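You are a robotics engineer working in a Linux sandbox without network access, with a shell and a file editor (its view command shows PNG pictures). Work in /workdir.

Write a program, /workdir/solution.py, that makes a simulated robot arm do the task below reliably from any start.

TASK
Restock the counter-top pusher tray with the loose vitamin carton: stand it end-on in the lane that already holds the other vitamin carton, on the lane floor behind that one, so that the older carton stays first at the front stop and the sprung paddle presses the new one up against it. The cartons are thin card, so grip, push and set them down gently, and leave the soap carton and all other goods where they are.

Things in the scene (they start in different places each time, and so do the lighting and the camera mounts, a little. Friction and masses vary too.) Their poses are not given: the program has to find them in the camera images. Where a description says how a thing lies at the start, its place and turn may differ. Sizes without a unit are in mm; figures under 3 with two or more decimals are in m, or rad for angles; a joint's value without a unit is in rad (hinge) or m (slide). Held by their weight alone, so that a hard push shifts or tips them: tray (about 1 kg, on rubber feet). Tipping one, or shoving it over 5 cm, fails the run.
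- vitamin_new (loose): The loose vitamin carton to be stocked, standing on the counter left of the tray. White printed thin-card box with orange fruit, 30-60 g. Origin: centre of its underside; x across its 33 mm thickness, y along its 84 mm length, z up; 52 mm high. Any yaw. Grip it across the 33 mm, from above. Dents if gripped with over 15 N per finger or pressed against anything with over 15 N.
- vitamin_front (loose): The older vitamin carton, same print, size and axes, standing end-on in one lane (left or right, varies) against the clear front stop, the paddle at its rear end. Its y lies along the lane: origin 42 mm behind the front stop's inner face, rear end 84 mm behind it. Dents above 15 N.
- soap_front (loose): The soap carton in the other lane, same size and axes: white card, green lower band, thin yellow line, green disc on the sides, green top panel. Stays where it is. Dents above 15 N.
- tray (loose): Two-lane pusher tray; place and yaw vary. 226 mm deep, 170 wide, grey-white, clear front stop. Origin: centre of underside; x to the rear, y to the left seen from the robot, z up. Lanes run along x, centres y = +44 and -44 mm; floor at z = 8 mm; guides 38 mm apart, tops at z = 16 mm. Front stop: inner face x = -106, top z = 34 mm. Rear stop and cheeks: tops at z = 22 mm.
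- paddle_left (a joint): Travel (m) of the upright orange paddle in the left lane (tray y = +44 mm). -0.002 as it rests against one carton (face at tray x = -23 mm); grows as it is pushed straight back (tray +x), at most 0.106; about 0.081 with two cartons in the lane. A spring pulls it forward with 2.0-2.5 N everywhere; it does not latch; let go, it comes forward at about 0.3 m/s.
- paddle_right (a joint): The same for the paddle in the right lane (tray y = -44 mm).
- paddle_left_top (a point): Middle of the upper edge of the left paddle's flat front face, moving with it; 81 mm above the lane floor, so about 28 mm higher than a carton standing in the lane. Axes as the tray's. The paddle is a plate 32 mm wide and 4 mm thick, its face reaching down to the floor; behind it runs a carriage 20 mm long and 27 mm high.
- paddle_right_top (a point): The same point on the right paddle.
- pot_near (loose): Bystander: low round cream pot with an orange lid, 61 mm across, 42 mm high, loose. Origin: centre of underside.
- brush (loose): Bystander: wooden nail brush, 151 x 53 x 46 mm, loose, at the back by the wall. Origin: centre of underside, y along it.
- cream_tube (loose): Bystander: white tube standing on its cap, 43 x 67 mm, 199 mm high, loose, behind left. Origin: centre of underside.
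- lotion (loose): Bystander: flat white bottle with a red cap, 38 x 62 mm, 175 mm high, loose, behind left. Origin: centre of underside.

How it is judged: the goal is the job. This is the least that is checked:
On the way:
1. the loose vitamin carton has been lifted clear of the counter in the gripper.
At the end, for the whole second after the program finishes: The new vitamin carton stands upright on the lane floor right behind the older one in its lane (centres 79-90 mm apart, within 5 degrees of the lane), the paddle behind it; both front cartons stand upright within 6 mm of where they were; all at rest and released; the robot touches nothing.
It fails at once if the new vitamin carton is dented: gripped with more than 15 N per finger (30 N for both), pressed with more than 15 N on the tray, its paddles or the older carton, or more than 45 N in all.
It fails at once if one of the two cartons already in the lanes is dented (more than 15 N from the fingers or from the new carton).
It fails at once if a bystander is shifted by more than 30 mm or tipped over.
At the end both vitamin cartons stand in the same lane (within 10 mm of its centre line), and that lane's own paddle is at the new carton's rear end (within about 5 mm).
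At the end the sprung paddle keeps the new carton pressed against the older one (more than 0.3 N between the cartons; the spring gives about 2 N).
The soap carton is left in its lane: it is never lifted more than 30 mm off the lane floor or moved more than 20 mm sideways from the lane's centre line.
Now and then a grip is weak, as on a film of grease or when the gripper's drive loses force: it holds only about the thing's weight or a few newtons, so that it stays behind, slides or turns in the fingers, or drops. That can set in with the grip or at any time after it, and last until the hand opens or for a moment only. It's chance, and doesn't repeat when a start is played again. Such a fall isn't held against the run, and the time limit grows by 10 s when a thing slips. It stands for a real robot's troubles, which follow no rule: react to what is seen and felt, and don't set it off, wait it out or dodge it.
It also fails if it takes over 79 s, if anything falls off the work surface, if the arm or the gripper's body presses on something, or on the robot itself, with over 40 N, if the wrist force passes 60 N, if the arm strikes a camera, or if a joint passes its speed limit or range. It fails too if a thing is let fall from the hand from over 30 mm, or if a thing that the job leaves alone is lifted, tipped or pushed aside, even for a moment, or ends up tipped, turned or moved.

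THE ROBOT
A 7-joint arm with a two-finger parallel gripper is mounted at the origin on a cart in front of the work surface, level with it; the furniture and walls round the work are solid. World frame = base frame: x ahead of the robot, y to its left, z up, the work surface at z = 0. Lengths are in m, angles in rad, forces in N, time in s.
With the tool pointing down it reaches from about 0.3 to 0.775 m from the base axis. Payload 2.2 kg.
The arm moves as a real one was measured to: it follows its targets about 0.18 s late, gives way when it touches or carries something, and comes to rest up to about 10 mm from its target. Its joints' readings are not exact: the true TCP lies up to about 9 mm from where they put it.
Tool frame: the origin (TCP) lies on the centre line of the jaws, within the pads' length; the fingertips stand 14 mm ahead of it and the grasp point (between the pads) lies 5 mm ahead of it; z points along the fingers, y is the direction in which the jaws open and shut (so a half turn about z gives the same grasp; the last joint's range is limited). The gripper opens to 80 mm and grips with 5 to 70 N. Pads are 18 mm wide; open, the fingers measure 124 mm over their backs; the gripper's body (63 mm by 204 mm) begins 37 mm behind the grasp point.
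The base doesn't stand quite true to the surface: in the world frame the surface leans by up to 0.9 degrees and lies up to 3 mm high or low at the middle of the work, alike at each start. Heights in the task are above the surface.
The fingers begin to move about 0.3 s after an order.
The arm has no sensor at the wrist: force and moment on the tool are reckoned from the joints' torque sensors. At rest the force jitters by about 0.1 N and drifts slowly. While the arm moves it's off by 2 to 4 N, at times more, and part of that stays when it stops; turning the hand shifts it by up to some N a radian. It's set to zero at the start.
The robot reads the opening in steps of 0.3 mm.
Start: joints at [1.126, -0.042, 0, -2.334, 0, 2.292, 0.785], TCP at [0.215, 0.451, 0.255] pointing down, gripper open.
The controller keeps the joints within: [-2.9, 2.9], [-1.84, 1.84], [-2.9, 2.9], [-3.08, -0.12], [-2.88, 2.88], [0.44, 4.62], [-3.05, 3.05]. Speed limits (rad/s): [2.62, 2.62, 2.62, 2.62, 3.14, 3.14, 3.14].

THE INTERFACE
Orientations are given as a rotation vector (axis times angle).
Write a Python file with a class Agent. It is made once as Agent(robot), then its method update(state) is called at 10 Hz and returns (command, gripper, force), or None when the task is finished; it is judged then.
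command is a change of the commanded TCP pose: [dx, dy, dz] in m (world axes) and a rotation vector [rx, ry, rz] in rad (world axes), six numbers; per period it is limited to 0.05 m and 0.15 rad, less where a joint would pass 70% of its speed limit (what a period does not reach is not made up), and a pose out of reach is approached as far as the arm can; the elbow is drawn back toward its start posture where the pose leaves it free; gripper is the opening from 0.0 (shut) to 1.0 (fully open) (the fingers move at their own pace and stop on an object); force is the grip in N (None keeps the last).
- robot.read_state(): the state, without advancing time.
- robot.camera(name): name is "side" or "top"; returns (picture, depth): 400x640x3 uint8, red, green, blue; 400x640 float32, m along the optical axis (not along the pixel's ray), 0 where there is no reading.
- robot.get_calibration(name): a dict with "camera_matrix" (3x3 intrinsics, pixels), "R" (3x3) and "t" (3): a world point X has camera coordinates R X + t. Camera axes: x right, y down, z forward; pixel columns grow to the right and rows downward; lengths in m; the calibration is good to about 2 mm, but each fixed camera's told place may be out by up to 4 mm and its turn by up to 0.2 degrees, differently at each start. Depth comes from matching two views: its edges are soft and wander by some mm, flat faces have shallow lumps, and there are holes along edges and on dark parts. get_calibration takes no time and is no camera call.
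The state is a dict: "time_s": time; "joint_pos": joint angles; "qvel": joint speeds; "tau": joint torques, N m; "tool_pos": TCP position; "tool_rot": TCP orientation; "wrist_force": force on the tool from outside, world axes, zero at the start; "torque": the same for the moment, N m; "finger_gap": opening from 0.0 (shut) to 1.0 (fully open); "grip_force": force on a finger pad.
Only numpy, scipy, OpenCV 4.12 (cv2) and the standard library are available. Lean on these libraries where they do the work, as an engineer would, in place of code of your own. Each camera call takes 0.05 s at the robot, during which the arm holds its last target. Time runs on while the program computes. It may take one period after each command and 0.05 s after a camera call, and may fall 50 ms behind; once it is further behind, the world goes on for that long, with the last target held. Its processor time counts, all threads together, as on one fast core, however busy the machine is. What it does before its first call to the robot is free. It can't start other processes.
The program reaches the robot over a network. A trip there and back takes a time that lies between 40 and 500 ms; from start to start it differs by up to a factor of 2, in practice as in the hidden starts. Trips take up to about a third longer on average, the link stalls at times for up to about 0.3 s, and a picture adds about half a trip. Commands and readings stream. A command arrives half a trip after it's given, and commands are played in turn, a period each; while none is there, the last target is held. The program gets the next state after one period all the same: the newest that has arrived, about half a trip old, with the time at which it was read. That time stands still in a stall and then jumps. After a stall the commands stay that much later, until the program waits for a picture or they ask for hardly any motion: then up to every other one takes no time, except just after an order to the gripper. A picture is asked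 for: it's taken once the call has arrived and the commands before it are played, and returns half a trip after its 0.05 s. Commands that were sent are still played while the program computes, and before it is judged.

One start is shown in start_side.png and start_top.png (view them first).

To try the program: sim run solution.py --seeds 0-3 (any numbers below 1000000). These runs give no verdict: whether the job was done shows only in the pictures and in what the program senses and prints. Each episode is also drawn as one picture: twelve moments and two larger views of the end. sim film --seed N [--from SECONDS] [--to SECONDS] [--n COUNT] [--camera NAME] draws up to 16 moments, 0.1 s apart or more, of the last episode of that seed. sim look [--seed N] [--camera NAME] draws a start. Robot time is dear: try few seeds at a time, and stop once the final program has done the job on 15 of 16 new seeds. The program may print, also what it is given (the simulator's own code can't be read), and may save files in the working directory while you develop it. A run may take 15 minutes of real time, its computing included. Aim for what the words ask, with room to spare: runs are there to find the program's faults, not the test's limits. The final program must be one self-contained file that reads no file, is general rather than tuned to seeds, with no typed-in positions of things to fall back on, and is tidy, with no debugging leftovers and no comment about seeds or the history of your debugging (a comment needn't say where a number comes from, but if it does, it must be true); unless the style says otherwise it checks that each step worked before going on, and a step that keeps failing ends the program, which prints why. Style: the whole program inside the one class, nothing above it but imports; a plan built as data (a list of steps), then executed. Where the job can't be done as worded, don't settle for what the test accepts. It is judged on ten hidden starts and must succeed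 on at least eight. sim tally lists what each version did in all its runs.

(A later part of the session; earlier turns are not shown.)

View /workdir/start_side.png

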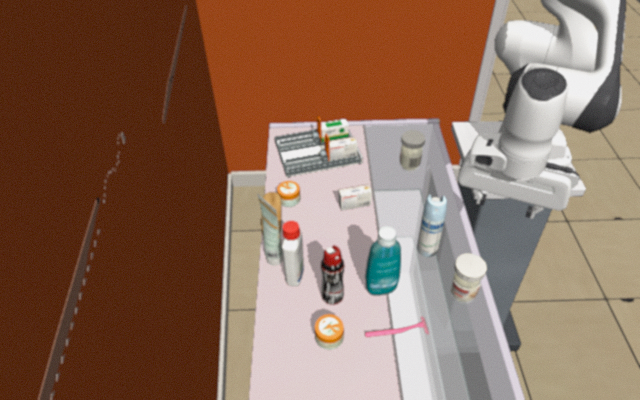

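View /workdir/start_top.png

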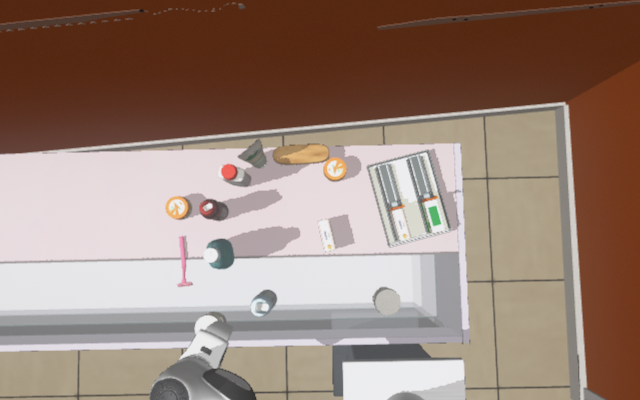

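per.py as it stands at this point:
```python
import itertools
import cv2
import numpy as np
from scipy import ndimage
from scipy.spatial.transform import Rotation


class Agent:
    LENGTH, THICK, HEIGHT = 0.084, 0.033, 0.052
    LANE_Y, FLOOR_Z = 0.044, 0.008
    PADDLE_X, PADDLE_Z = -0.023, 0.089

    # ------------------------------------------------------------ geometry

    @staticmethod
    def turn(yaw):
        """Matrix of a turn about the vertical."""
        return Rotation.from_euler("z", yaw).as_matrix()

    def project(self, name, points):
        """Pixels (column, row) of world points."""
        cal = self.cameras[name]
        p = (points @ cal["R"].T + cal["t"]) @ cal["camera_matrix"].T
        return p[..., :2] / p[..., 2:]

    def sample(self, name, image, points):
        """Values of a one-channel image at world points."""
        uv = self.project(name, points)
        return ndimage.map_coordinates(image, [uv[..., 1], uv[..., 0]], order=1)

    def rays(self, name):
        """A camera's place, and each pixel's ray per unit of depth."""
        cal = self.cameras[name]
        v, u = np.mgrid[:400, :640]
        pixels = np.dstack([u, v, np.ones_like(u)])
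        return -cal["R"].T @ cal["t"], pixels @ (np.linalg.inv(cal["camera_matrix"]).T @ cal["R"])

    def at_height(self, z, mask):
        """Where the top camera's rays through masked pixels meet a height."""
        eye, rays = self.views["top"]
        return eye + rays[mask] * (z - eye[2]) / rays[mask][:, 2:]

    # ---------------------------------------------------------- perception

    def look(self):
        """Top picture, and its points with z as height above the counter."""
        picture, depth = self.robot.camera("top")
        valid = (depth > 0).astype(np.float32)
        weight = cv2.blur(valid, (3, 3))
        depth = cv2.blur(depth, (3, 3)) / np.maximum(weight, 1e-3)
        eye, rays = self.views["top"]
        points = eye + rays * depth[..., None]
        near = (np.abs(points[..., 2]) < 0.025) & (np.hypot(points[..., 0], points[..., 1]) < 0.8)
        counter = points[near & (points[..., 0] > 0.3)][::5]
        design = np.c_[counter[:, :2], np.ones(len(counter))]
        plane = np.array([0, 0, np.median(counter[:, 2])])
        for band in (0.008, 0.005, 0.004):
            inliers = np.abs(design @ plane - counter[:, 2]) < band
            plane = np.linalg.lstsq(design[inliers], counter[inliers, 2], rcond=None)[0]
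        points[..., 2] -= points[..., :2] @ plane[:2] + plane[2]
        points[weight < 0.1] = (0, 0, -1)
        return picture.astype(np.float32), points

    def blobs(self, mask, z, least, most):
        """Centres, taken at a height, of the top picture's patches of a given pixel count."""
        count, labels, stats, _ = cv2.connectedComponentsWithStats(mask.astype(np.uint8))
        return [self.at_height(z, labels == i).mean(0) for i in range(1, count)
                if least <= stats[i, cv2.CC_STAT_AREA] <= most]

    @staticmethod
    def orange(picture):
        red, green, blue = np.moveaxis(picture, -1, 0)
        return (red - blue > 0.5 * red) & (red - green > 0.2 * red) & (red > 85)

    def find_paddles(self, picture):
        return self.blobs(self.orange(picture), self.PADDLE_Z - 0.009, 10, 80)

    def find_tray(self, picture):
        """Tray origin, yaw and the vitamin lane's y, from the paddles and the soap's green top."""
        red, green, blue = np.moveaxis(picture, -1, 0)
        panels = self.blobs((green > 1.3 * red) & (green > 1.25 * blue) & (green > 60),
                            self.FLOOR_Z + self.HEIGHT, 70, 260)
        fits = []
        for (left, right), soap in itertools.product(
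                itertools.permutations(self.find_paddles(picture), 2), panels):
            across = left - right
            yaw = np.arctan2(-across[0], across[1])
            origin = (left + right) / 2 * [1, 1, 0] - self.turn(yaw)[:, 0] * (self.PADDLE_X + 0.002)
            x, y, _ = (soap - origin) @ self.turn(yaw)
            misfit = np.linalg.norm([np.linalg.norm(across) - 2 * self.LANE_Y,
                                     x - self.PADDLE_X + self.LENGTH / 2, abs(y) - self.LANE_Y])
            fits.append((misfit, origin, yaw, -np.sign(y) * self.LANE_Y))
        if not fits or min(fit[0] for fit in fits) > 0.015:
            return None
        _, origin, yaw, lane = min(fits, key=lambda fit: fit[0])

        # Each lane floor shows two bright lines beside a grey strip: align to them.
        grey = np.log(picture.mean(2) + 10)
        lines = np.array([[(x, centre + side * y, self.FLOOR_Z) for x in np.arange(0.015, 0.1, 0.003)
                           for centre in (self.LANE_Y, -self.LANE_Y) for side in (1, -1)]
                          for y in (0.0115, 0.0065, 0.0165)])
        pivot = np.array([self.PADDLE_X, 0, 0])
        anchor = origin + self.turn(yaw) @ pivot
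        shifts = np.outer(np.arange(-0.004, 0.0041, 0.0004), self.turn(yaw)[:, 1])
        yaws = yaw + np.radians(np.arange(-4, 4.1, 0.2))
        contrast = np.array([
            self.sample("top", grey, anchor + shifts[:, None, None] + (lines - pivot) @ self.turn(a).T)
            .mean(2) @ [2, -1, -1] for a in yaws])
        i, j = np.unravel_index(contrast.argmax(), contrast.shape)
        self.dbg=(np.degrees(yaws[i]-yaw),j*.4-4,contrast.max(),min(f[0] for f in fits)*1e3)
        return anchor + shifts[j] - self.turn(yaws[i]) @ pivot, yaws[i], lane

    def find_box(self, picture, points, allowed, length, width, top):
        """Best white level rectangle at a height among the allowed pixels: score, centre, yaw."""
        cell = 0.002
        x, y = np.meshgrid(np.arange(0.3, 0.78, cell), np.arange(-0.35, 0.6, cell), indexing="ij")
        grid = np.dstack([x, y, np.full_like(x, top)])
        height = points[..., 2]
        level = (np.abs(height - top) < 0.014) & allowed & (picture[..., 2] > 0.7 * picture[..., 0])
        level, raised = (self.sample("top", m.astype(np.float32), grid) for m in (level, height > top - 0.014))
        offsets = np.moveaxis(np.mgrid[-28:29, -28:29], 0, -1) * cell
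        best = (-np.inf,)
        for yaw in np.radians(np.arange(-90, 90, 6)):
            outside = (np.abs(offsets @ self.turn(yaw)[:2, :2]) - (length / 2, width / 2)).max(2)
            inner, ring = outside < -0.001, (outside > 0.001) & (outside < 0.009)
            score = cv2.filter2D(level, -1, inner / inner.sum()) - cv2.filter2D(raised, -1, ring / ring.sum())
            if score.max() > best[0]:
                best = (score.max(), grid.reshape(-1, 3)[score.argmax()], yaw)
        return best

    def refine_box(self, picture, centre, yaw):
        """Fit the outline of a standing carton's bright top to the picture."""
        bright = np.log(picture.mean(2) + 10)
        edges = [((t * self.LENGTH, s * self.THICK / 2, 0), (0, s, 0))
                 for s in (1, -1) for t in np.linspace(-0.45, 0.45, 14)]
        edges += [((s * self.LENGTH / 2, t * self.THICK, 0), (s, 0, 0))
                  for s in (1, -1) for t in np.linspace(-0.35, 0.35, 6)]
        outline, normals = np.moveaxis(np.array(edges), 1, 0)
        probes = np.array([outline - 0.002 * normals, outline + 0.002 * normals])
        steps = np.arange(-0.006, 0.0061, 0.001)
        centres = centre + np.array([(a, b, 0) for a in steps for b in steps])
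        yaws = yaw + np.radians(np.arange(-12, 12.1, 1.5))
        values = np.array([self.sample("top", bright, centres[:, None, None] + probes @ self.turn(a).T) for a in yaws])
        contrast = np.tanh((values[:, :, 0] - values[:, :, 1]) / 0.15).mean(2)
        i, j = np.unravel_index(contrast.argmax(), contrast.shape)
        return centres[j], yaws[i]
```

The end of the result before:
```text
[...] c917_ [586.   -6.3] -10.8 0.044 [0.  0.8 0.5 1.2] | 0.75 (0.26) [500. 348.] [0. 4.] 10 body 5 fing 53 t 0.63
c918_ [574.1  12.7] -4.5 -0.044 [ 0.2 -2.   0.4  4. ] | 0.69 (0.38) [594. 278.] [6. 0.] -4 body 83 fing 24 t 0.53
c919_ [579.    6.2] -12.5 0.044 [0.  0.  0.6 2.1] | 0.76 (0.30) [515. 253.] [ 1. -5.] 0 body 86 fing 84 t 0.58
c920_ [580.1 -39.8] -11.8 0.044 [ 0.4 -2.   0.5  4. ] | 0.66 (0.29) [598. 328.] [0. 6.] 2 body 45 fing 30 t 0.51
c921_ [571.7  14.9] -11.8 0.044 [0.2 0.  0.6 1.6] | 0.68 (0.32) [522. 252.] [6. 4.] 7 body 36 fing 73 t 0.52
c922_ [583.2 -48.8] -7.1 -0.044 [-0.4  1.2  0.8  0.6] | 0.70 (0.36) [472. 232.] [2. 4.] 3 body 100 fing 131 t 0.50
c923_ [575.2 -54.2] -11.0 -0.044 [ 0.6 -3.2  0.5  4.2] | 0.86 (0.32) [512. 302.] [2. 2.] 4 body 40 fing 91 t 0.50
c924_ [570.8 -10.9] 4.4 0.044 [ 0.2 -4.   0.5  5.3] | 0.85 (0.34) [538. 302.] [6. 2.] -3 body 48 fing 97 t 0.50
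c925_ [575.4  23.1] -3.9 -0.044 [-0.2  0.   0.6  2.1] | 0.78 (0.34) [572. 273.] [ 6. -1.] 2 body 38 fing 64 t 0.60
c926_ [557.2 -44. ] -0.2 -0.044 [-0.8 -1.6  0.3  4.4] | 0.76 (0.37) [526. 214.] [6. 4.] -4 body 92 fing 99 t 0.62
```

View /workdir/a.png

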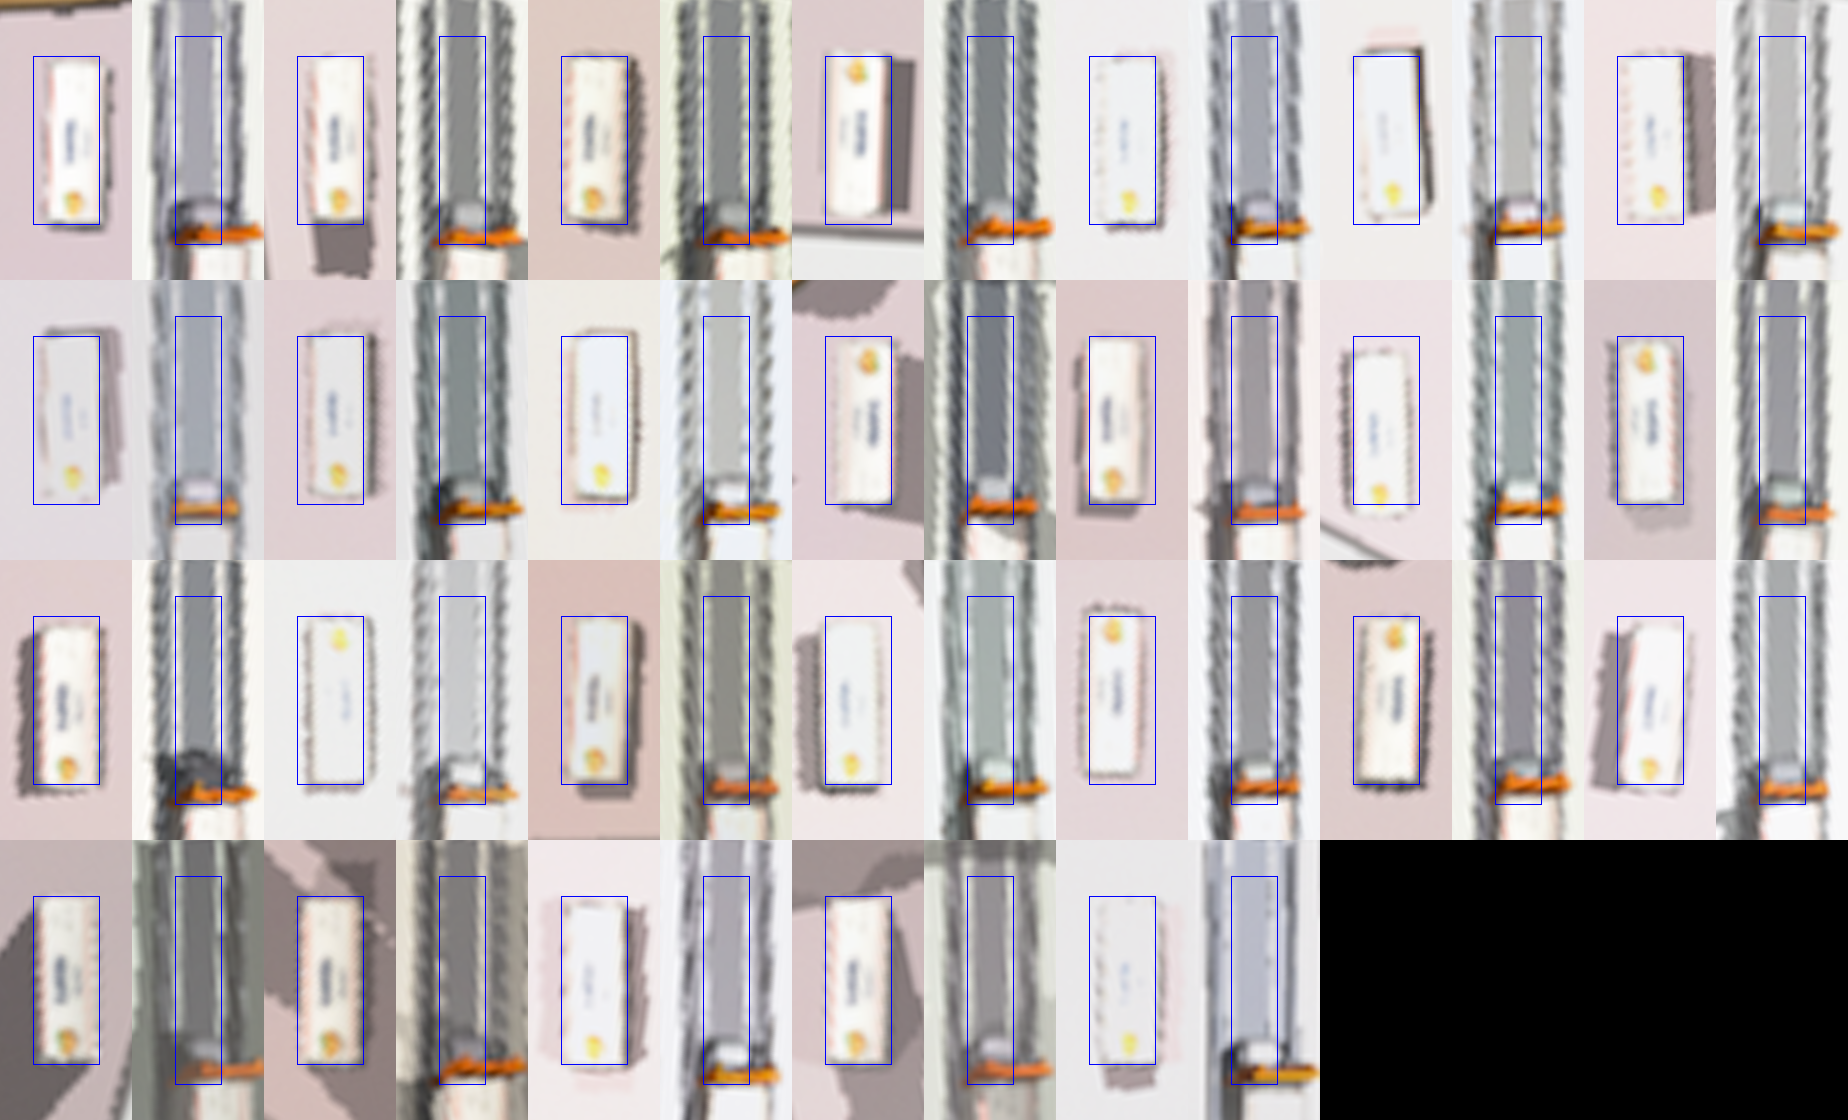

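```bash
cd /workdir; cat > fk.py <<'E'
import sys,pickle,numpy as np
from scipy.spatial.transform import Rotation as Rot
DH=[(0,.333,0),(0,0,-1),(0,.316,1),(.0825,0,1),(-.0825,.384,-1),(0,0,1),(.088,0,1)]
def fk(q,tip):
    R=np.eye(3);p=np.zeros(3);ax=[];o=[]
    for (a,d,al),t in zip(DH,q):
        p=p+R[:,0]*a;R=R@Rot.from_euler('XZ',[al*np.pi/2,t]).as_matrix();p=p+R[:,2]*d;ax.append(R[:,2]);o.append(p)
    ax=np.array(ax);return p,R,np.r_[np.cross(ax,tip-np.array(o)).T,ax.T]
o=pickle.load(open(sys.argv[1],'rb'));L=o['log']
f=lambda v,p=1:' '.join('%6.*f'%(p,x) for x in v)
p,R,J=fk(L[0]['joint_pos'],L[0]['tool_pos']);print((L[0]['tool_pos']-p)@R)
for i in range(8,len(L),7):
    l=L[i];p,R,J=fk(l['joint_pos'],l['tool_pos'])
    c=L[i-6]
    e=np.r_[l['tool_pos']-c['cmd'],(Rot.from_rotvec(l['tool_rot'])*Rot.from_rotvec(c['cR']).inv()).as_rotvec()]
    if np.abs(l['qvel']).max()<.15: print('%5.1f %-6s'%(l['time_s'],l['tag']),f(np.linalg.pinv(J)@e*1e3),'|',f(l['qvel']*1e3,0),'|',f(l['joint_pos'][[2,4]],3))
E
python3 fk.py d/e1.pkl
```

```text
[-4.45372804e-16 -3.63994087e-16  2.05600000e-01]
  2.2          -3.1    2.8   -2.4   -7.6   12.4   18.5   23.8 |    -24      0      0      0      1      0      0 | -0.090 -0.000
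  6.4 above     5.7   -2.8   -8.6    2.5  -17.3  -15.8   -0.2 |    -23      0     22      1     -0      2     -0 | -0.070  0.036
  7.1 above     2.9   -2.5   -2.8    2.6  -10.0  -15.2   -4.4 |     -3      0     20      1      0      1     10 | -0.056  0.036
  7.8 above    -2.6   -8.2   -0.2   -3.0   -4.2  -15.1  -10.4 |    -11      1     12      1      1      1      2 | -0.046  0.036
  8.5 above    -4.6  -13.2    2.0   -8.3    0.0  -14.6  -11.6 |     -9      0      9     -0     -0      0      0 | -0.039  0.036
  9.9 down     -6.5   -1.4    4.2   -8.5    3.3   -2.2  -13.1 |     -8     86      8      1      0     83      0 | -0.033  0.036
 10.6 down     -6.1   -2.3    4.0  -21.4    1.7    7.9  -11.6 |     -5     67      6     19     -0     48      1 | -0.027  0.036
 12.0 close    -6.8  -21.4    4.6  -23.6    2.9   -7.4  -11.4 |     -0     -0      0     -0     -0     -0      0 | -0.023  0.036
 12.7 close    -6.8  -21.4    4.6  -23.6    2.8   -7.5  -11.4 |     -3     -0      3      0     -2      1      2 | -0.022  0.035
 13.4 close    -6.8  -21.4    4.7  -23.5    2.9   -7.5  -11.4 |     -2     -1      2     -0     -2     -0      2 | -0.021  0.033
 14.8 press    -6.9  -21.3    4.8  -23.5    3.0   -7.5  -11.4 |      0      1      0      1      0      0      0 | -0.019  0.032
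 15.5 press    -6.8  -24.7    4.7  -24.5    2.9  -10.0  -11.3 |     -1     -0      1     -0     -1      0      1 | -0.019  0.031
 16.2 press    -6.6  -32.5    4.5  -26.7    2.7  -14.2  -11.1 |     -1     -0      0      0     -1      1      2 | -0.018  0.030
 16.9 press    -6.2  -40.4    4.1  -29.0    2.3  -19.0  -10.6 |      0      1      0      1     -1      2      2 | -0.018  0.030
 17.6 lift     -5.9  -47.3    3.8  -30.9    2.0  -23.3  -10.3 |     -1      0      0      0     -1     -0      0 | -0.017  0.029
 18.3 lift     -6.3  -35.9    4.3  -24.1    2.5  -14.6  -10.7 |      1    -27      0     26     -1     -1     -0 | -0.017  0.029
 19.7 over    -16.1   13.4    1.9    5.2   15.9    9.1  -19.3 |   -107    -53     -0   -102     -0      1      0 | -0.017  0.027
 21.8 over     -5.2   29.5  -14.2   30.5  -17.2  -17.8   23.9 |    -84     -0     -1     -1      0     -0    -55 | -0.207  0.027
 22.5 over      6.6   27.2   -3.1   26.7  -12.9  -15.9   34.0 |    -61      0     59      1      0      1     -0 | -0.173  0.027
 23.2 over      3.8   30.4   -0.0   29.8    0.2   -8.5   25.9 |    -46    -12     46    -11     -0      0     -0 | -0.138  0.027
 23.9 over      2.8   29.8    0.8   28.0    5.5   -8.5   22.1 |    -39     -8     33    -13      0     -1     -1 | -0.110  0.027
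 25.4 pitch     2.3   30.5    1.9   29.7   10.9  -10.5   20.3 |     -4     -1      3     -3     -0     -0      0 | -0.084  0.027
 26.8 pitch    -1.1   19.7   -2.4   18.3   -4.8   -8.7   -7.5 |     81      1    -65     -1    -23      9     69 | -0.271 -0.587
 28.3 pitch   -13.8   17.2   19.0   17.8   27.4  -17.9  -28.7 |    -27      0     60     -3    120      1      1 | -0.284 -0.586
 31.4 pitch    11.0  -17.6   -5.2  -27.0  -27.9   25.4   41.0 |      0      0      0      1      0      0     -1 | -0.014  0.029
 34.2 pitch     9.1   28.7   -5.7   29.8  -31.5  -13.3   43.6 |     -0     -4     -0     -4      7      4    -37 |  0.067 -0.048
 35.6 pitch     9.1   28.8   -5.5   30.5  -29.5  -15.0   45.2 |      0      0     -2      0     19      1     -0 |  0.067 -0.044
 38.4 pitch    -0.7   28.9   -3.1   29.9  -17.3  -14.4   -9.6 |     -0     -0      1     -1     -0     -0      6 | -0.028 -0.013
 39.1 x        -0.6   28.9   -3.2   29.9  -17.3  -14.2   -8.7 |      0      0      1     -0      0      5      0 | -0.028 -0.013
 39.8 x         2.8   -9.3   -2.0   -8.6  -20.0    7.7   -1.0 |     -9     69      1     88     -0      0      1 | -0.028 -0.013
 40.5 x         4.1   -6.7   -4.2   -8.7  -21.4   13.3    5.4 |     -8     70     -0    104     -0    -35     -0 | -0.028 -0.013
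 41.2 x         5.9   -7.5   -6.1  -10.0  -22.4   13.3   11.0 |     -8     71      0    107      0    -38     -1 | -0.028 -0.013
 41.9 x         7.8   -7.7   -8.0  -10.3  -22.9   12.9   15.9 |     -6     70     -0    110     -0    -40     -0 | -0.028 -0.013
 42.6 x        10.1  -18.1   -8.8  -29.3  -22.8   20.1   20.1 |     -4      9      4      9     -0     -3      0 | -0.026 -0.013
 43.9 y         9.7  -17.7   -8.2  -28.5  -21.5   19.6   19.2 |      1      0      1     -0     -0     -0      0 | -0.023 -0.013
 44.7 y         8.7  -18.2   -6.9  -28.8  -20.1   19.5   14.8 |     -0      1      7      2      1     -0     -0 | -0.019 -0.013
 45.4 y         6.1  -18.3   -6.0  -29.0  -18.2   19.6    7.5 |      0      1      6      2      0     -1      0 | -0.015 -0.013
 46.1 y         3.6  -18.3   -4.8  -28.9  -16.2   19.6    0.1 |      0      1      6      3      0     -0     -0 | -0.010 -0.013
 46.8 y         5.3  -17.7   -4.2  -28.0  -16.4   19.3    2.8 |     -6      0      0      0     -1     -0      0 | -0.010 -0.013
 47.5 y         6.5  -16.6   -4.8  -26.4  -16.1   18.6    8.6 |     -8      0     -0     -0      0     -1      0 | -0.010 -0.013
 48.2 y         7.7  -15.6   -5.5  -24.8  -15.7   17.9   14.4 |     -8     -0     -0     -1     -0      1      0 | -0.010 -0.013
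 48.9 y         9.0  -14.7   -6.1  -23.2  -15.5   17.2   20.1 |     -8     -0      0      0     -0      0     -1 | -0.010 -0.013
 49.6 y        10.2  -13.8   -6.8  -21.8  -15.1   16.6   25.9 |     -8      0      0      1      1      0      0 | -0.010 -0.013
 50.3 z        11.9  -12.9   -7.1  -20.4  -15.0   16.0   31.8 |     -2      0      1     -1     -0      0      0 | -0.010 -0.013
 51.0 z        11.9  -10.9   -7.2  -20.0  -14.7   11.8   31.6 |      0     17      0     -1     -1      1     -0 | -0.010 -0.013
 51.7 z        12.0  -14.3   -7.4  -18.8  -14.3   -2.9   31.2 |     -0     16     -0     -0      0      1     -0 | -0.010 -0.013
 52.4 z        12.3  -14.6   -7.9  -18.0  -14.0   -6.0   31.0 |     -0     20     -0     -0      0     20      0 | -0.010 -0.013
 53.1 z        12.7  -14.5   -8.4  -17.6  -13.8   -6.4   30.8 |      1     18      0     -1      0     17      0 | -0.010 -0.013
 53.8 z        12.7  -16.5   -8.4  -17.5  -13.7   -8.6   30.8 |      1     -0     -0      2      0      0      0 | -0.010 -0.013
 54.5 z        12.7   -2.5   -8.5  -11.5  -13.8    5.8   31.0 |     -0     -0      0     11     -0      1      0 | -0.010 -0.013
 55.2 z        12.6    5.9   -8.5   -8.5  -14.1   19.4   31.3 |      0    -18     -0     -1      0    -14      0 | -0.010 -0.013
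 55.9 z        12.1    5.4   -8.0   -9.3  -14.3   20.2   31.4 |      0    -19      1      2      1    -22      0 | -0.010 -0.013
```

```bash
cd /workdir; cat > mk.py <<'E'
s=open('per.py').read()
body=s[s.index('    # ------------------------------------------------------------ geometry'):]
body=body.replace("        self.dbg=(np.degrees(yaws[i]-yaw),j*.4-4,contrast.max(),min(f[0] for f in fits)*1e3)\n","")
body=body.replace("np.arange(-0.004, 0.0041, 0.0004)","np.arange(-0.007, 0.0071, 0.0005)").replace("np.arange(-4, 4.1, 0.2)","np.arange(-3, 3.1, 0.2)")
body=body.replace("bright = np.log(picture.mean(2) + 10)","bright = np.log(picture[..., 0] + 10)").replace("steps = np.arange(-0.006, 0.0061, 0.001)","steps = np.arange(-0.009, 0.0091, 0.0015)")
head='''import itertools
from collections import deque

import cv2
import numpy as np
from scipy import ndimage
from scipy.spatial.transform import Rotation


class Agent:
    """Restocks the pusher tray.

    The lane is narrower than the arm and cameras are exact, so its centre is first felt by
    pinching the paddle. The carton is then picked up, pushes the paddle back over the older
    carton, and is lowered into the gap.

    A pose is (x, y, z, roll, pitch, yaw) of the TCP, with the angles zero for a hand that
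    points down and shuts along y. Steps are generators that yield one command per period.
    """

    class Fault(Exception):
        """A step did not work; `resume` names the step to go on from, if not the plan's."""

        def __init__(self, reason, resume=None):
            super().__init__(reason)
            self.resume = resume

    PERIOD = 0.1
    LENGTH, THICK, HEIGHT = 0.084, 0.033, 0.052
    LANE_Y, FLOOR_Z, GUIDE_Z = 0.044, 0.008, 0.016
    PADDLE_X, PADDLE_Z, PADDLE_WIDTH = -0.023, 0.089, 0.032
    FULL_GAP, FINGERTIP, PALM = 0.08, 0.014, 0.032
    GRIP_FORCE, TOUCH_FORCE = 12.0, 4.0
    GRIP_Z = 0.043      # TCP above the underside of the gripped carton
    SLACK = 0.011       # room left between the cartons while lowering
    TRIES = 3
    # Link parameters (a, d, quarter turns of twist), and the target error each joint sticks through.
    LINKS = ((0, 0.333, 0), (0, 0, -1), (0, 0.316, 1), (0.0825, 0, 1),
             (-0.0825, 0.384, -1), (0, 0, 1), (0.088, 0, 1))
    STICTION = np.array([0.002, 0.014, 0, 0.02, 0.012, 0.012, 0.014])

    def __init__(self, robot):
        self.robot = robot
        self.cameras = {name: robot.get_calibration(name) for name in ("top", "side")}
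        self.views = {name: self.rays(name) for name in self.cameras}
        self.plan = [
            # name, action, step to go back to if it fails
            ("survey", self.survey, "survey"),
            ("feel lane", self.feel_lane, "feel lane"),
            ("pick", self.pick, "find carton"),
            ("carry", self.carry, "find carton"),
            ("push paddle", self.push_paddle, "find carton"),
            ("lower", self.lower, "find carton"),
            ("release", self.release, "find carton"),
        ]
        self.state = robot.read_state()
        self.aim = self.pose()
        self.sent = self.aim.copy()
        self.trail = deque([self.aim.copy()], maxlen=15)
        self.trim = np.zeros(6)
        self.lead = np.zeros(7)
        self.servo = np.ones(6)
        self.lag = 0.7
        self.gap, self.force = self.FULL_GAP, self.GRIP_FORCE
        self.holding = False
        self.commands = self.execute()

    def update(self, state):
        self.state = state
        command = next(self.commands, None)
        return None if command is None else (command, self.gap / self.FULL_GAP, self.force)

    def execute(self):
        for name, action, retry in self.plan:
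            self.tag = name
            try:
                yield from action()
            except self.Fault as fault:
                print(name, fault)
                self.holding = False
                yield from self.wait(1)
                self.robot.camera("side")
                break
        self.tag = "end"
        self.gap = 0.06
        yield from self.wait(0.8)
        yield from self.park()
        self.look()

'''
rest='''
    def paddle_seen(self, picture):
        """Tray x of the vitamin lane's paddle face in a side picture, and the match's strength."""
        red, blue = picture[..., 0].astype(np.float32), picture[..., 2].astype(np.float32)
        orange = np.clip((red - blue) / (red + 20), 0, 0.7)
        plate = np.array([(0.002, self.lane + y, z) for y in np.linspace(-0.004, 0.016, 5)
                          for z in np.linspace(0.025, 0.07, 12)])
        xs = np.arange(-0.04, 0.1, 0.001)
        profile = self.sample("side", orange, self.on_tray(plate + xs[:, None, None] * [1, 0, 0])).mean(1)
        ridge = -ndimage.gaussian_filter1d(profile, 3.5, order=2) * 3.5 ** 2
        return xs, ridge

    def on_tray(self, points):
        """World coordinates of points given in the tray's frame."""
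        return self.origin + np.asarray(points) @ self.turn(self.yaw).T

    # -------------------------------------------------------------- motion

    @staticmethod
    def attitude(pose):
        """The hand's rotation away from pointing straight down."""
        return Rotation.from_euler("xyz", pose[3:])

    def pose(self):
        """The pose as the joints read it."""
        hand = Rotation.from_rotvec(self.state["tool_rot"]) * Rotation.from_euler("x", np.pi)
        return np.r_[self.state["tool_pos"], hand.as_euler("xyz")]

    def opening(self):
        return self.state["finger_gap"] * self.FULL_GAP

    def axes(self):
        """Turns a pose difference from the hand's heading (along, across, up) to world axes."""
        frame = np.eye(6)
        frame[:3, :3] = self.turn(self.aim[5])
        return frame

    def jacobian(self):
        """Change of pose per joint angle, with the elbow's free joint left out."""
        frame, place, columns = np.eye(3), np.zeros(3), []
        heading = self.turn(self.aim[5])
        for (a, d, twist), angle in zip(self.LINKS, self.state["joint_pos"]):
            place = place + frame[:, 0] * a
            frame = frame @ Rotation.from_euler("XZ", [twist * np.pi / 2, angle]).as_matrix()
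            place = place + frame[:, 2] * d
            columns.append(np.r_[np.cross(frame[:, 2], self.state["tool_pos"] - place), frame[:, 2] @ heading])
        return np.array(columns).T * (self.STICTION > 0)

    def tick(self):
        """One period's command: the aim, trimmed by the lasting error and led through joint friction."""
        if self.holding and self.opening() < self.THICK - 0.005:
            raise self.Fault("the carton slipped out of the fingers")
        axes, jacobian = self.axes(), self.jacobian()
        advance = self.aim - self.trail[-1]
        self.trail.append(self.aim.copy())
        recent = (np.array(self.trail)[-round(self.lag / self.PERIOD) - 1:] - self.pose()) @ axes
        error = np.clip(0, recent.min(0), recent.max(0))
        correction = axes @ (error * self.servo) * 0.45 * self.PERIOD / self.lag
        limit = np.array([0.015] * 3 + [0.05] * 3)
        self.trim = np.clip(self.trim + correction, -limit, limit)
        travel = np.linalg.pinv(jacobian, rcond=0.02) @ (advance + 0.5 * correction)
        self.lead = np.clip(self.lead + 2 * travel, -self.STICTION, self.STICTION)
        target = self.aim + self.trim + jacobian @ self.lead
        command = np.r_[target[:3] - self.sent[:3], (self.attitude(target) * self.attitude(self.sent).inv()).as_rotvec()]
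        self.sent = target
        return command

    def wait(self, seconds):
        for _ in range(round(seconds / self.PERIOD)):
            yield self.tick()

    def move(self, *poses, speed=0.28):
        """Go through poses along straight lines, rounding the corners."""
        path = [self.aim]
        for pose in poses:
            change = pose - path[-1]
            seconds = max(np.linalg.norm(change[:3]) / speed, np.linalg.norm(change[3:]) / 1.1)
            path += list(np.linspace(path[-1], pose, int(seconds / self.PERIOD) + 2)[1:])
        path = ndimage.uniform_filter1d(np.array(path[:1] + path + path[-1:]), 3, axis=0, mode="nearest")
        for pose in path[1:]:
            self.aim = pose
            yield self.tick()

    def settle(self, along=0.002, across=0.002, up=0.002, angle=0.03, patience=2.5):
        """Wait, for a limited time, until the hand is this near its aim."""
        for _ in range(round(patience / self.PERIOD)):
            if np.all(np.abs((self.pose() - self.aim) @ self.axes()) < [along, across, up, angle, angle, angle]):
                return
            yield self.tick()

    def shifted(self, along=0.0, across=0.0, up=0.0):
        """The aim, moved along the hand's heading, across it and up."""
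        return self.aim + self.axes() @ [along, across, up, 0, 0, 0]

    def raised(self, z):
        """The aim at another height."""
        return self.shifted(up=z - self.aim[2])

    def in_lane(self, x, z):
        """The pose at tray x over the middle of the lane, as felt."""
        return np.r_[self.on_tray([x, self.lane + self.lane_error, z]), 0, 0, self.yaw]

    def carton_in_lane(self, rear, underside):
        """The pose that holds the carton's rear end at tray x, and its underside at a height."""
        return self.in_lane(rear - self.overhang, underside + self.grip_z)

    def set_fingers(self, gap, speed):
        """Order an opening gradually."""
        while self.gap != gap:
            step = speed * self.PERIOD
            self.gap = float(np.clip(gap, self.gap - step, self.gap + step))
            yield self.tick()

    def touch_down(self, lowest, speed=0.012):
        """Sink until something bears the hand or the aim reaches a height; ends with the load eased."""
        self.servo = np.array([1, 1, 0, 1, 1, 1])
        forces, heights = [], []
        steps = round((self.aim[2] - lowest) / speed / self.PERIOD)
        for i in range(steps + round(self.lag / self.PERIOD)):
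            forces.append(self.state["wrist_force"][2])
            if len(forces) > 4 and np.mean(forces[-2:]) - np.median(forces[:8]) > self.TOUCH_FORCE:
                break
            if i < steps:
                self.aim = self.shifted(up=-speed * self.PERIOD)
            yield self.tick()
        self.aim = self.raised(max(self.aim[2], self.pose()[2] - 0.004))

    def park(self):
        """Rise and draw back toward the base, out of the top camera's view of the counter."""
        self.servo = np.ones(6)
        spot = np.r_[self.origin[:2] * 0.35 / np.linalg.norm(self.origin[:2]), 0.24, 0, 0, self.aim[5]]
        yield from self.move(self.raised(max(self.aim[2], 0.11)), speed=0.1)
        yield from self.move(self.raised(0.2), spot)
        yield from self.settle(0.05, 0.05, 0.05, 0.2)

    # --------------------------------------------------------------- steps

    def survey(self):
        """Find the tray, the vitamin lane and the loose carton."""
        yield self.tick()
        before = self.robot.read_state()["time_s"]
        side = self.robot.camera("side")[0]
        self.lag = float(np.clip((self.robot.read_state()["time_s"] - before) / 1.5 + 0.35, 0.45, 1.0))
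        picture, points = self.look()
        tray = self.find_tray(picture)
        if tray is None:
            raise self.Fault("the tray was not found")
        self.origin, self.yaw, self.lane = tray
        self.lane_error = 0.0
        xs, ridge = self.paddle_seen(side)
        self.side_error = xs[np.argmax(ridge * (np.abs(xs - self.PADDLE_X) < 0.015))] - self.PADDLE_X
        local = (points - self.origin) @ self.turn(self.yaw)
        off_tray = (np.abs(local[..., 0]) > 0.12) | (np.abs(local[..., 1]) > 0.09)
        score, centre, yaw = self.find_box(picture, points, off_tray, self.LENGTH, self.THICK, self.HEIGHT)
        if score < 0.5:
            raise self.Fault("the loose carton was not found")
        self.choose_grasp(points, *self.refine_box(picture, centre, yaw))
        print("lag", self.lag, "tray", tray, "side", self.side_error, "carton", score, self.grasp)

    def choose_grasp(self, points, centre, yaw):
        """Plan the grasp on a standing carton, off centre only as far as its neighbours require."""
        yaw = (yaw - self.yaw + np.pi / 2) % np.pi - np.pi / 2 + self.yaw
        paddles = self.on_tray([(self.PADDLE_X, side * y, self.PADDLE_Z) for side in (1, -1) for y in (0.028, 0.06)])
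        points = np.vstack([points[points[..., 2] > 0.02], paddles])
        local = (points - centre * [1, 1, 0]) @ self.turn(yaw)
        own = (np.abs(local[:, 0]) < self.LENGTH / 2 + 0.015) & (np.abs(local[:, 1]) < self.THICK / 2 + 0.015)
        local = local[~own & (np.hypot(local[:, 0], local[:, 1]) < 0.15)]
        z = centre[2] - self.HEIGHT + self.GRIP_Z
        parts = [(local[local[:, 2] > z + self.PALM - 0.01, :2], (0.03, 0.102)),
                 (local[local[:, 2] > z - self.FINGERTIP - 0.008, :2], (0.012, 0.058))]

        def merit(option):
            along, across, twist = option
            room = min(np.linalg.norm(np.maximum(np.abs((near - (along, across)) @ self.turn(twist)[:2, :2]) - half, 0),
                                      axis=1).min(initial=0.014) for near, half in parts)
            return room - 0.3 * abs(along) - 0.5 * abs(across) - 0.02 * abs(twist)

        along, across, twist = max(itertools.product((0, -0.006, 0.006), (0, -0.004, 0.004, -0.008, 0.008),
                                                     (0, -0.08, 0.08, -0.16, 0.16)), key=merit)
        self.grasp = np.r_[centre[:2] + self.turn(yaw)[:2, :2] @ (along, across), z, 0, 0, yaw + twist]
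        self.hover_z = max(0.13, z + 0.06, local[:, 2].max(initial=0) - self.PALM + 0.025)
        self.support_z = centre[2] - self.HEIGHT
        self.overhang = self.LENGTH / 2 - along
        print("grasp option", along, across, twist, self.hover_z)

    def feel_lane(self):
        """Pinch the paddle's edges lightly: the hand, giving way, ends on the lane's centre line."""
        x, z = self.PADDLE_X + 0.002, self.PADDLE_Z - 0.018 + self.FINGERTIP
        over = self.in_lane(x, z + 0.05)
        midway = (self.aim + 2 * over) / 3
        midway[2] = self.aim[2]
        self.gap = 0.066
        yield from self.move(midway, over)
        yield from self.settle(0.005, 0.005, 0.02)
        yield from self.move(self.in_lane(x, z), speed=0.07)
        yield from self.settle(0.003, 0.002, 0.003)
        self.tag = "pinch"
        self.force, self.servo = 5.0, np.zeros(6)
        start, aim, across = self.pose(), self.aim, self.axes()[:, 1]
        self.gap = 0.056
        pinched = 0
        for _ in range(45):
            self.gap = max(self.gap - 0.0016, self.PADDLE_WIDTH - 0.006)
            self.aim = aim + 0.8 * across * ((self.pose() - start) @ across)
            yield self.tick()
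            pinched = pinched + 1 if self.opening() < self.PADDLE_WIDTH + 0.0012 else 0
            if pinched == 4:
                break
        width = self.opening()
        pads = self.pose()[:3] - self.attitude(self.pose()).apply([0, 0, 0.005])
        error = (pads - self.origin) @ self.turn(self.yaw)[:, 1] - self.lane
        print("pinch", width, error)
        self.tag = "unpinch"
        self.gap, self.force = 0.072, self.GRIP_FORCE
        yield from self.wait(0.5)
        self.servo = np.ones(6)
        yield from self.move(self.raised(over[2]), speed=0.12)
        if abs(width - self.PADDLE_WIDTH) > 0.0015:
            raise self.Fault("the fingers did not close on the paddle")
        self.lane_error = error

    def pick(self):
        """Grip the carton across its thickness and lift it."""
        grasp = self.grasp + np.r_[self.turn(self.yaw)[:, 1] * self.lane_error, 0, 0, 0]
        over = np.r_[grasp[:2], self.hover_z, grasp[3:]]
        midway = np.r_[(self.aim[:2] + over[:2]) / 2, over[2:]]
        self.gap = 0.072
        yield from self.move(midway, over)
        yield from self.settle(0.005, 0.005, 0.02, 0.06)
        yield from self.move(grasp, speed=0.1)
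        yield from self.settle(0.002, 0.002, 0.002)
        self.tag = "close"
        self.servo = np.zeros(6)
        yield from self.set_fingers(self.THICK - 0.012, 0.05)
        self.gap = 0.0
        for _ in range(15):
            yield self.tick()
            if self.state["grip_force"] > 0.7 * self.GRIP_FORCE and self.opening() < self.THICK + 0.0015:
                break
        if abs(self.opening() - self.THICK) > 0.003:
            raise self.Fault("the fingers did not close on the carton")
        self.grip_z = self.pose()[2] - self.support_z
        print("grip_z", self.grip_z)
        self.holding, self.servo = True, np.ones(6)
        self.tag = "lift"
        yield from self.move(self.raised(self.grip_z + self.PADDLE_Z + 0.015), speed=0.1)

    def carry(self):
        """Bring the carton over the older one, its rear end ahead of the paddle and below its top."""
        over = self.carton_in_lane(self.PADDLE_X - 0.018, self.PADDLE_Z + 0.015)
        clear = np.r_[(2 * self.aim[:3] + over[:3]) / 3, self.aim[3:]]
        yield from self.move(clear, over, speed=0.22)
        yield from self.settle(0.005, 0.006, 0.01, 0.05)
        self.robot.camera("side")
        yield from self.move(self.carton_in_lane(self.PADDLE_X - 0.018, 0.073), speed=0.05)
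        yield from self.settle(0.006, 0.004, 0.003)

    def push_paddle(self):
        """Push the paddle back with the carton until there is room behind the older one."""
        rear = self.PADDLE_X + self.LENGTH - 0.003
        yield from self.move(self.carton_in_lane(rear, 0.073), speed=0.05)
        yield from self.settle(0.003, 0.003, 0.003)
        xs, ridge = self.paddle_seen(self.robot.camera("side")[0])
        ridge = ridge * (xs > 0.02)
        hand = (self.robot.read_state()["tool_pos"] - self.origin) @ self.turn(self.yaw)[:, 0]
        overhang = xs[ridge.argmax()] - self.side_error - hand
        print("overhang", overhang, self.overhang, ridge.max())
        if ridge.max() < 0.03 or abs(overhang - self.overhang) > 0.018:
            raise self.Fault("the paddle did not go back with the carton")
        self.overhang = overhang
        yield from self.move(self.carton_in_lane(self.PADDLE_X + self.LENGTH + self.SLACK, 0.073), speed=0.04)
        yield from self.settle(0.004, 0.002, 0.004)

    def lower(self):
        """Lower the carton between the guides onto the lane floor."""
        rear = self.PADDLE_X + self.LENGTH + self.SLACK
        yield from self.move(self.carton_in_lane(rear, self.GUIDE_Z + 0.008), speed=0.03)
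        yield from self.settle(0.004, 0.0007, 0.003, 0.01, patience=3.5)
        self.tag = "touch"
        yield from self.touch_down(self.grip_z + self.FLOOR_Z - 0.008)
        print("landed", self.pose()[2] - self.grip_z, (self.pose() - self.aim) @ self.axes())
        self.robot.camera("side")

    def release(self):
        """Slide the carton up to the older one and let go."""
        self.servo = np.zeros(6)
        yield from self.move(self.shifted(along=-self.SLACK, up=0.003), speed=0.02)
        yield from self.wait(0.4)
        self.holding = False
        self.gap = self.THICK
        yield from self.set_fingers(0.056, 0.05)
'''
open('solution.py','w').write(head+body+rest)
E
python3 mk.py
cat > hook.py <<'E'

import pickle,os
_A=Agent
class _R:
    def __init__(s,r,o): s.r=r;s.o=o
    def __getattr__(s,n): return getattr(s.r,n)
    def camera(s,n):
        p=s.r.camera(n);a=s.o['a'];s.o['pics'].append({n:p,'st':s.r.read_state(),'tag':getattr(a,'tag',''),'v':{k:v for k,v in vars(a).items() if isinstance(v,(float,np.ndarray,bool))}});return p
class Agent(_A):
    def __init__(s,r):
        s.o=dict(log=[],pics=[],a=s,cal={n:r.get_calibration(n) for n in('top','side')});s.tag=''
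        super().__init__(_R(r,s.o))
        def wrap(n,f):
            def g():
                s.tag=n;s.o.setdefault('tl',[]).append('%s %.1f'%(n,s.state['time_s']));yield from f()
            return g
        s.plan=[(p[0],wrap(p[0],p[1]),*p[2:]) for p in s.plan]
    def update(s,st):
        s.o['log'].append(dict(st,cmd=s.aim[:3].copy(),cR=(s.attitude(s.aim)*Rotation.from_euler('x',np.pi)).as_rotvec(),tag=s.tag,sent=s.sent.copy()))
        r=super().update(st)
        if r is None:
            del s.o['a'];f='d/r%d.pkl'%(abs(hash(float(s.o['cal']['top']['t'][0])))%10000);print(f,', '.join(s.o['tl']));pickle.dump(s.o,open(f,'wb'))
        return r
E
cat > go <<'E'
cat solution.py hook.py > dev.py; sim run dev.py --seeds $1
E
sh go 0-1
```

```text
seed 0: ran (33.98 s, 0.24 s of it while the program computed)
  peaks (forces smoothed over 0.04 s; joint_speed as a share of its limit): {'wrist_N': 6.14, 'joint_speed': 0.34}
  printed:
    grasp option 0.006 -0.008 -0.16 0.1854803292481301
    lag 0.5888666666666666 tray (array([ 0.56932088, -0.02864454,  0.        ]), np.float64(-0.2407694922719313), np.float64(-0.044)) side -0.001999999999999988 carton 0.77143025 [ 0.48670736  0.3316598   0.043       0.          0.         -0.13382006]
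    pinch 0.03157863354037267 -0.0051293190901019955
    grip_z 0.043485428566032935
    overhang 0.07296769809211706 0.036000000000000004 0.011270029
    push paddle the paddle did not go back with the carton
    d/r784.pkl survey 0.0, feel lane 0.0, pick 9.7, carry 17.4, push paddle 22.6
seed 1: ran (33.7 s, 0.3 s of it while the program computed)
  peaks (forces smoothed over 0.04 s; joint_speed as a share of its limit): {'wrist_N': 6.68, 'joint_speed': 0.43}
  printed:
    grasp option 0 0 0 0.16829881171972294
    lag 0.5666666666666667 tray (array([0.57817619, 0.02130991, 0.        ]), np.float64(0.22274132576237704), np.float64(-0.044)) side 0.0030000000000000165 carton 0.69510406 [ 0.574       0.314       0.043       0.          0.         -1.33517688]
    pinch 0.03157863354037267 -0.011571208942575649
    grip_z 0.04457537955525744
    overhang 0.049854483514622384 0.042 0.0028559766
    push paddle the paddle did not go back with the carton
    d/r7600.pkl survey 0.0, feel lane 0.0, pick 9.7, carry 17.5, push paddle 23.0
seed 0 drawn, picture: /workdir/pics/film_29_0.png
seed 1 drawn, picture: /workdir/pics/film_29_1.png
2 run
```

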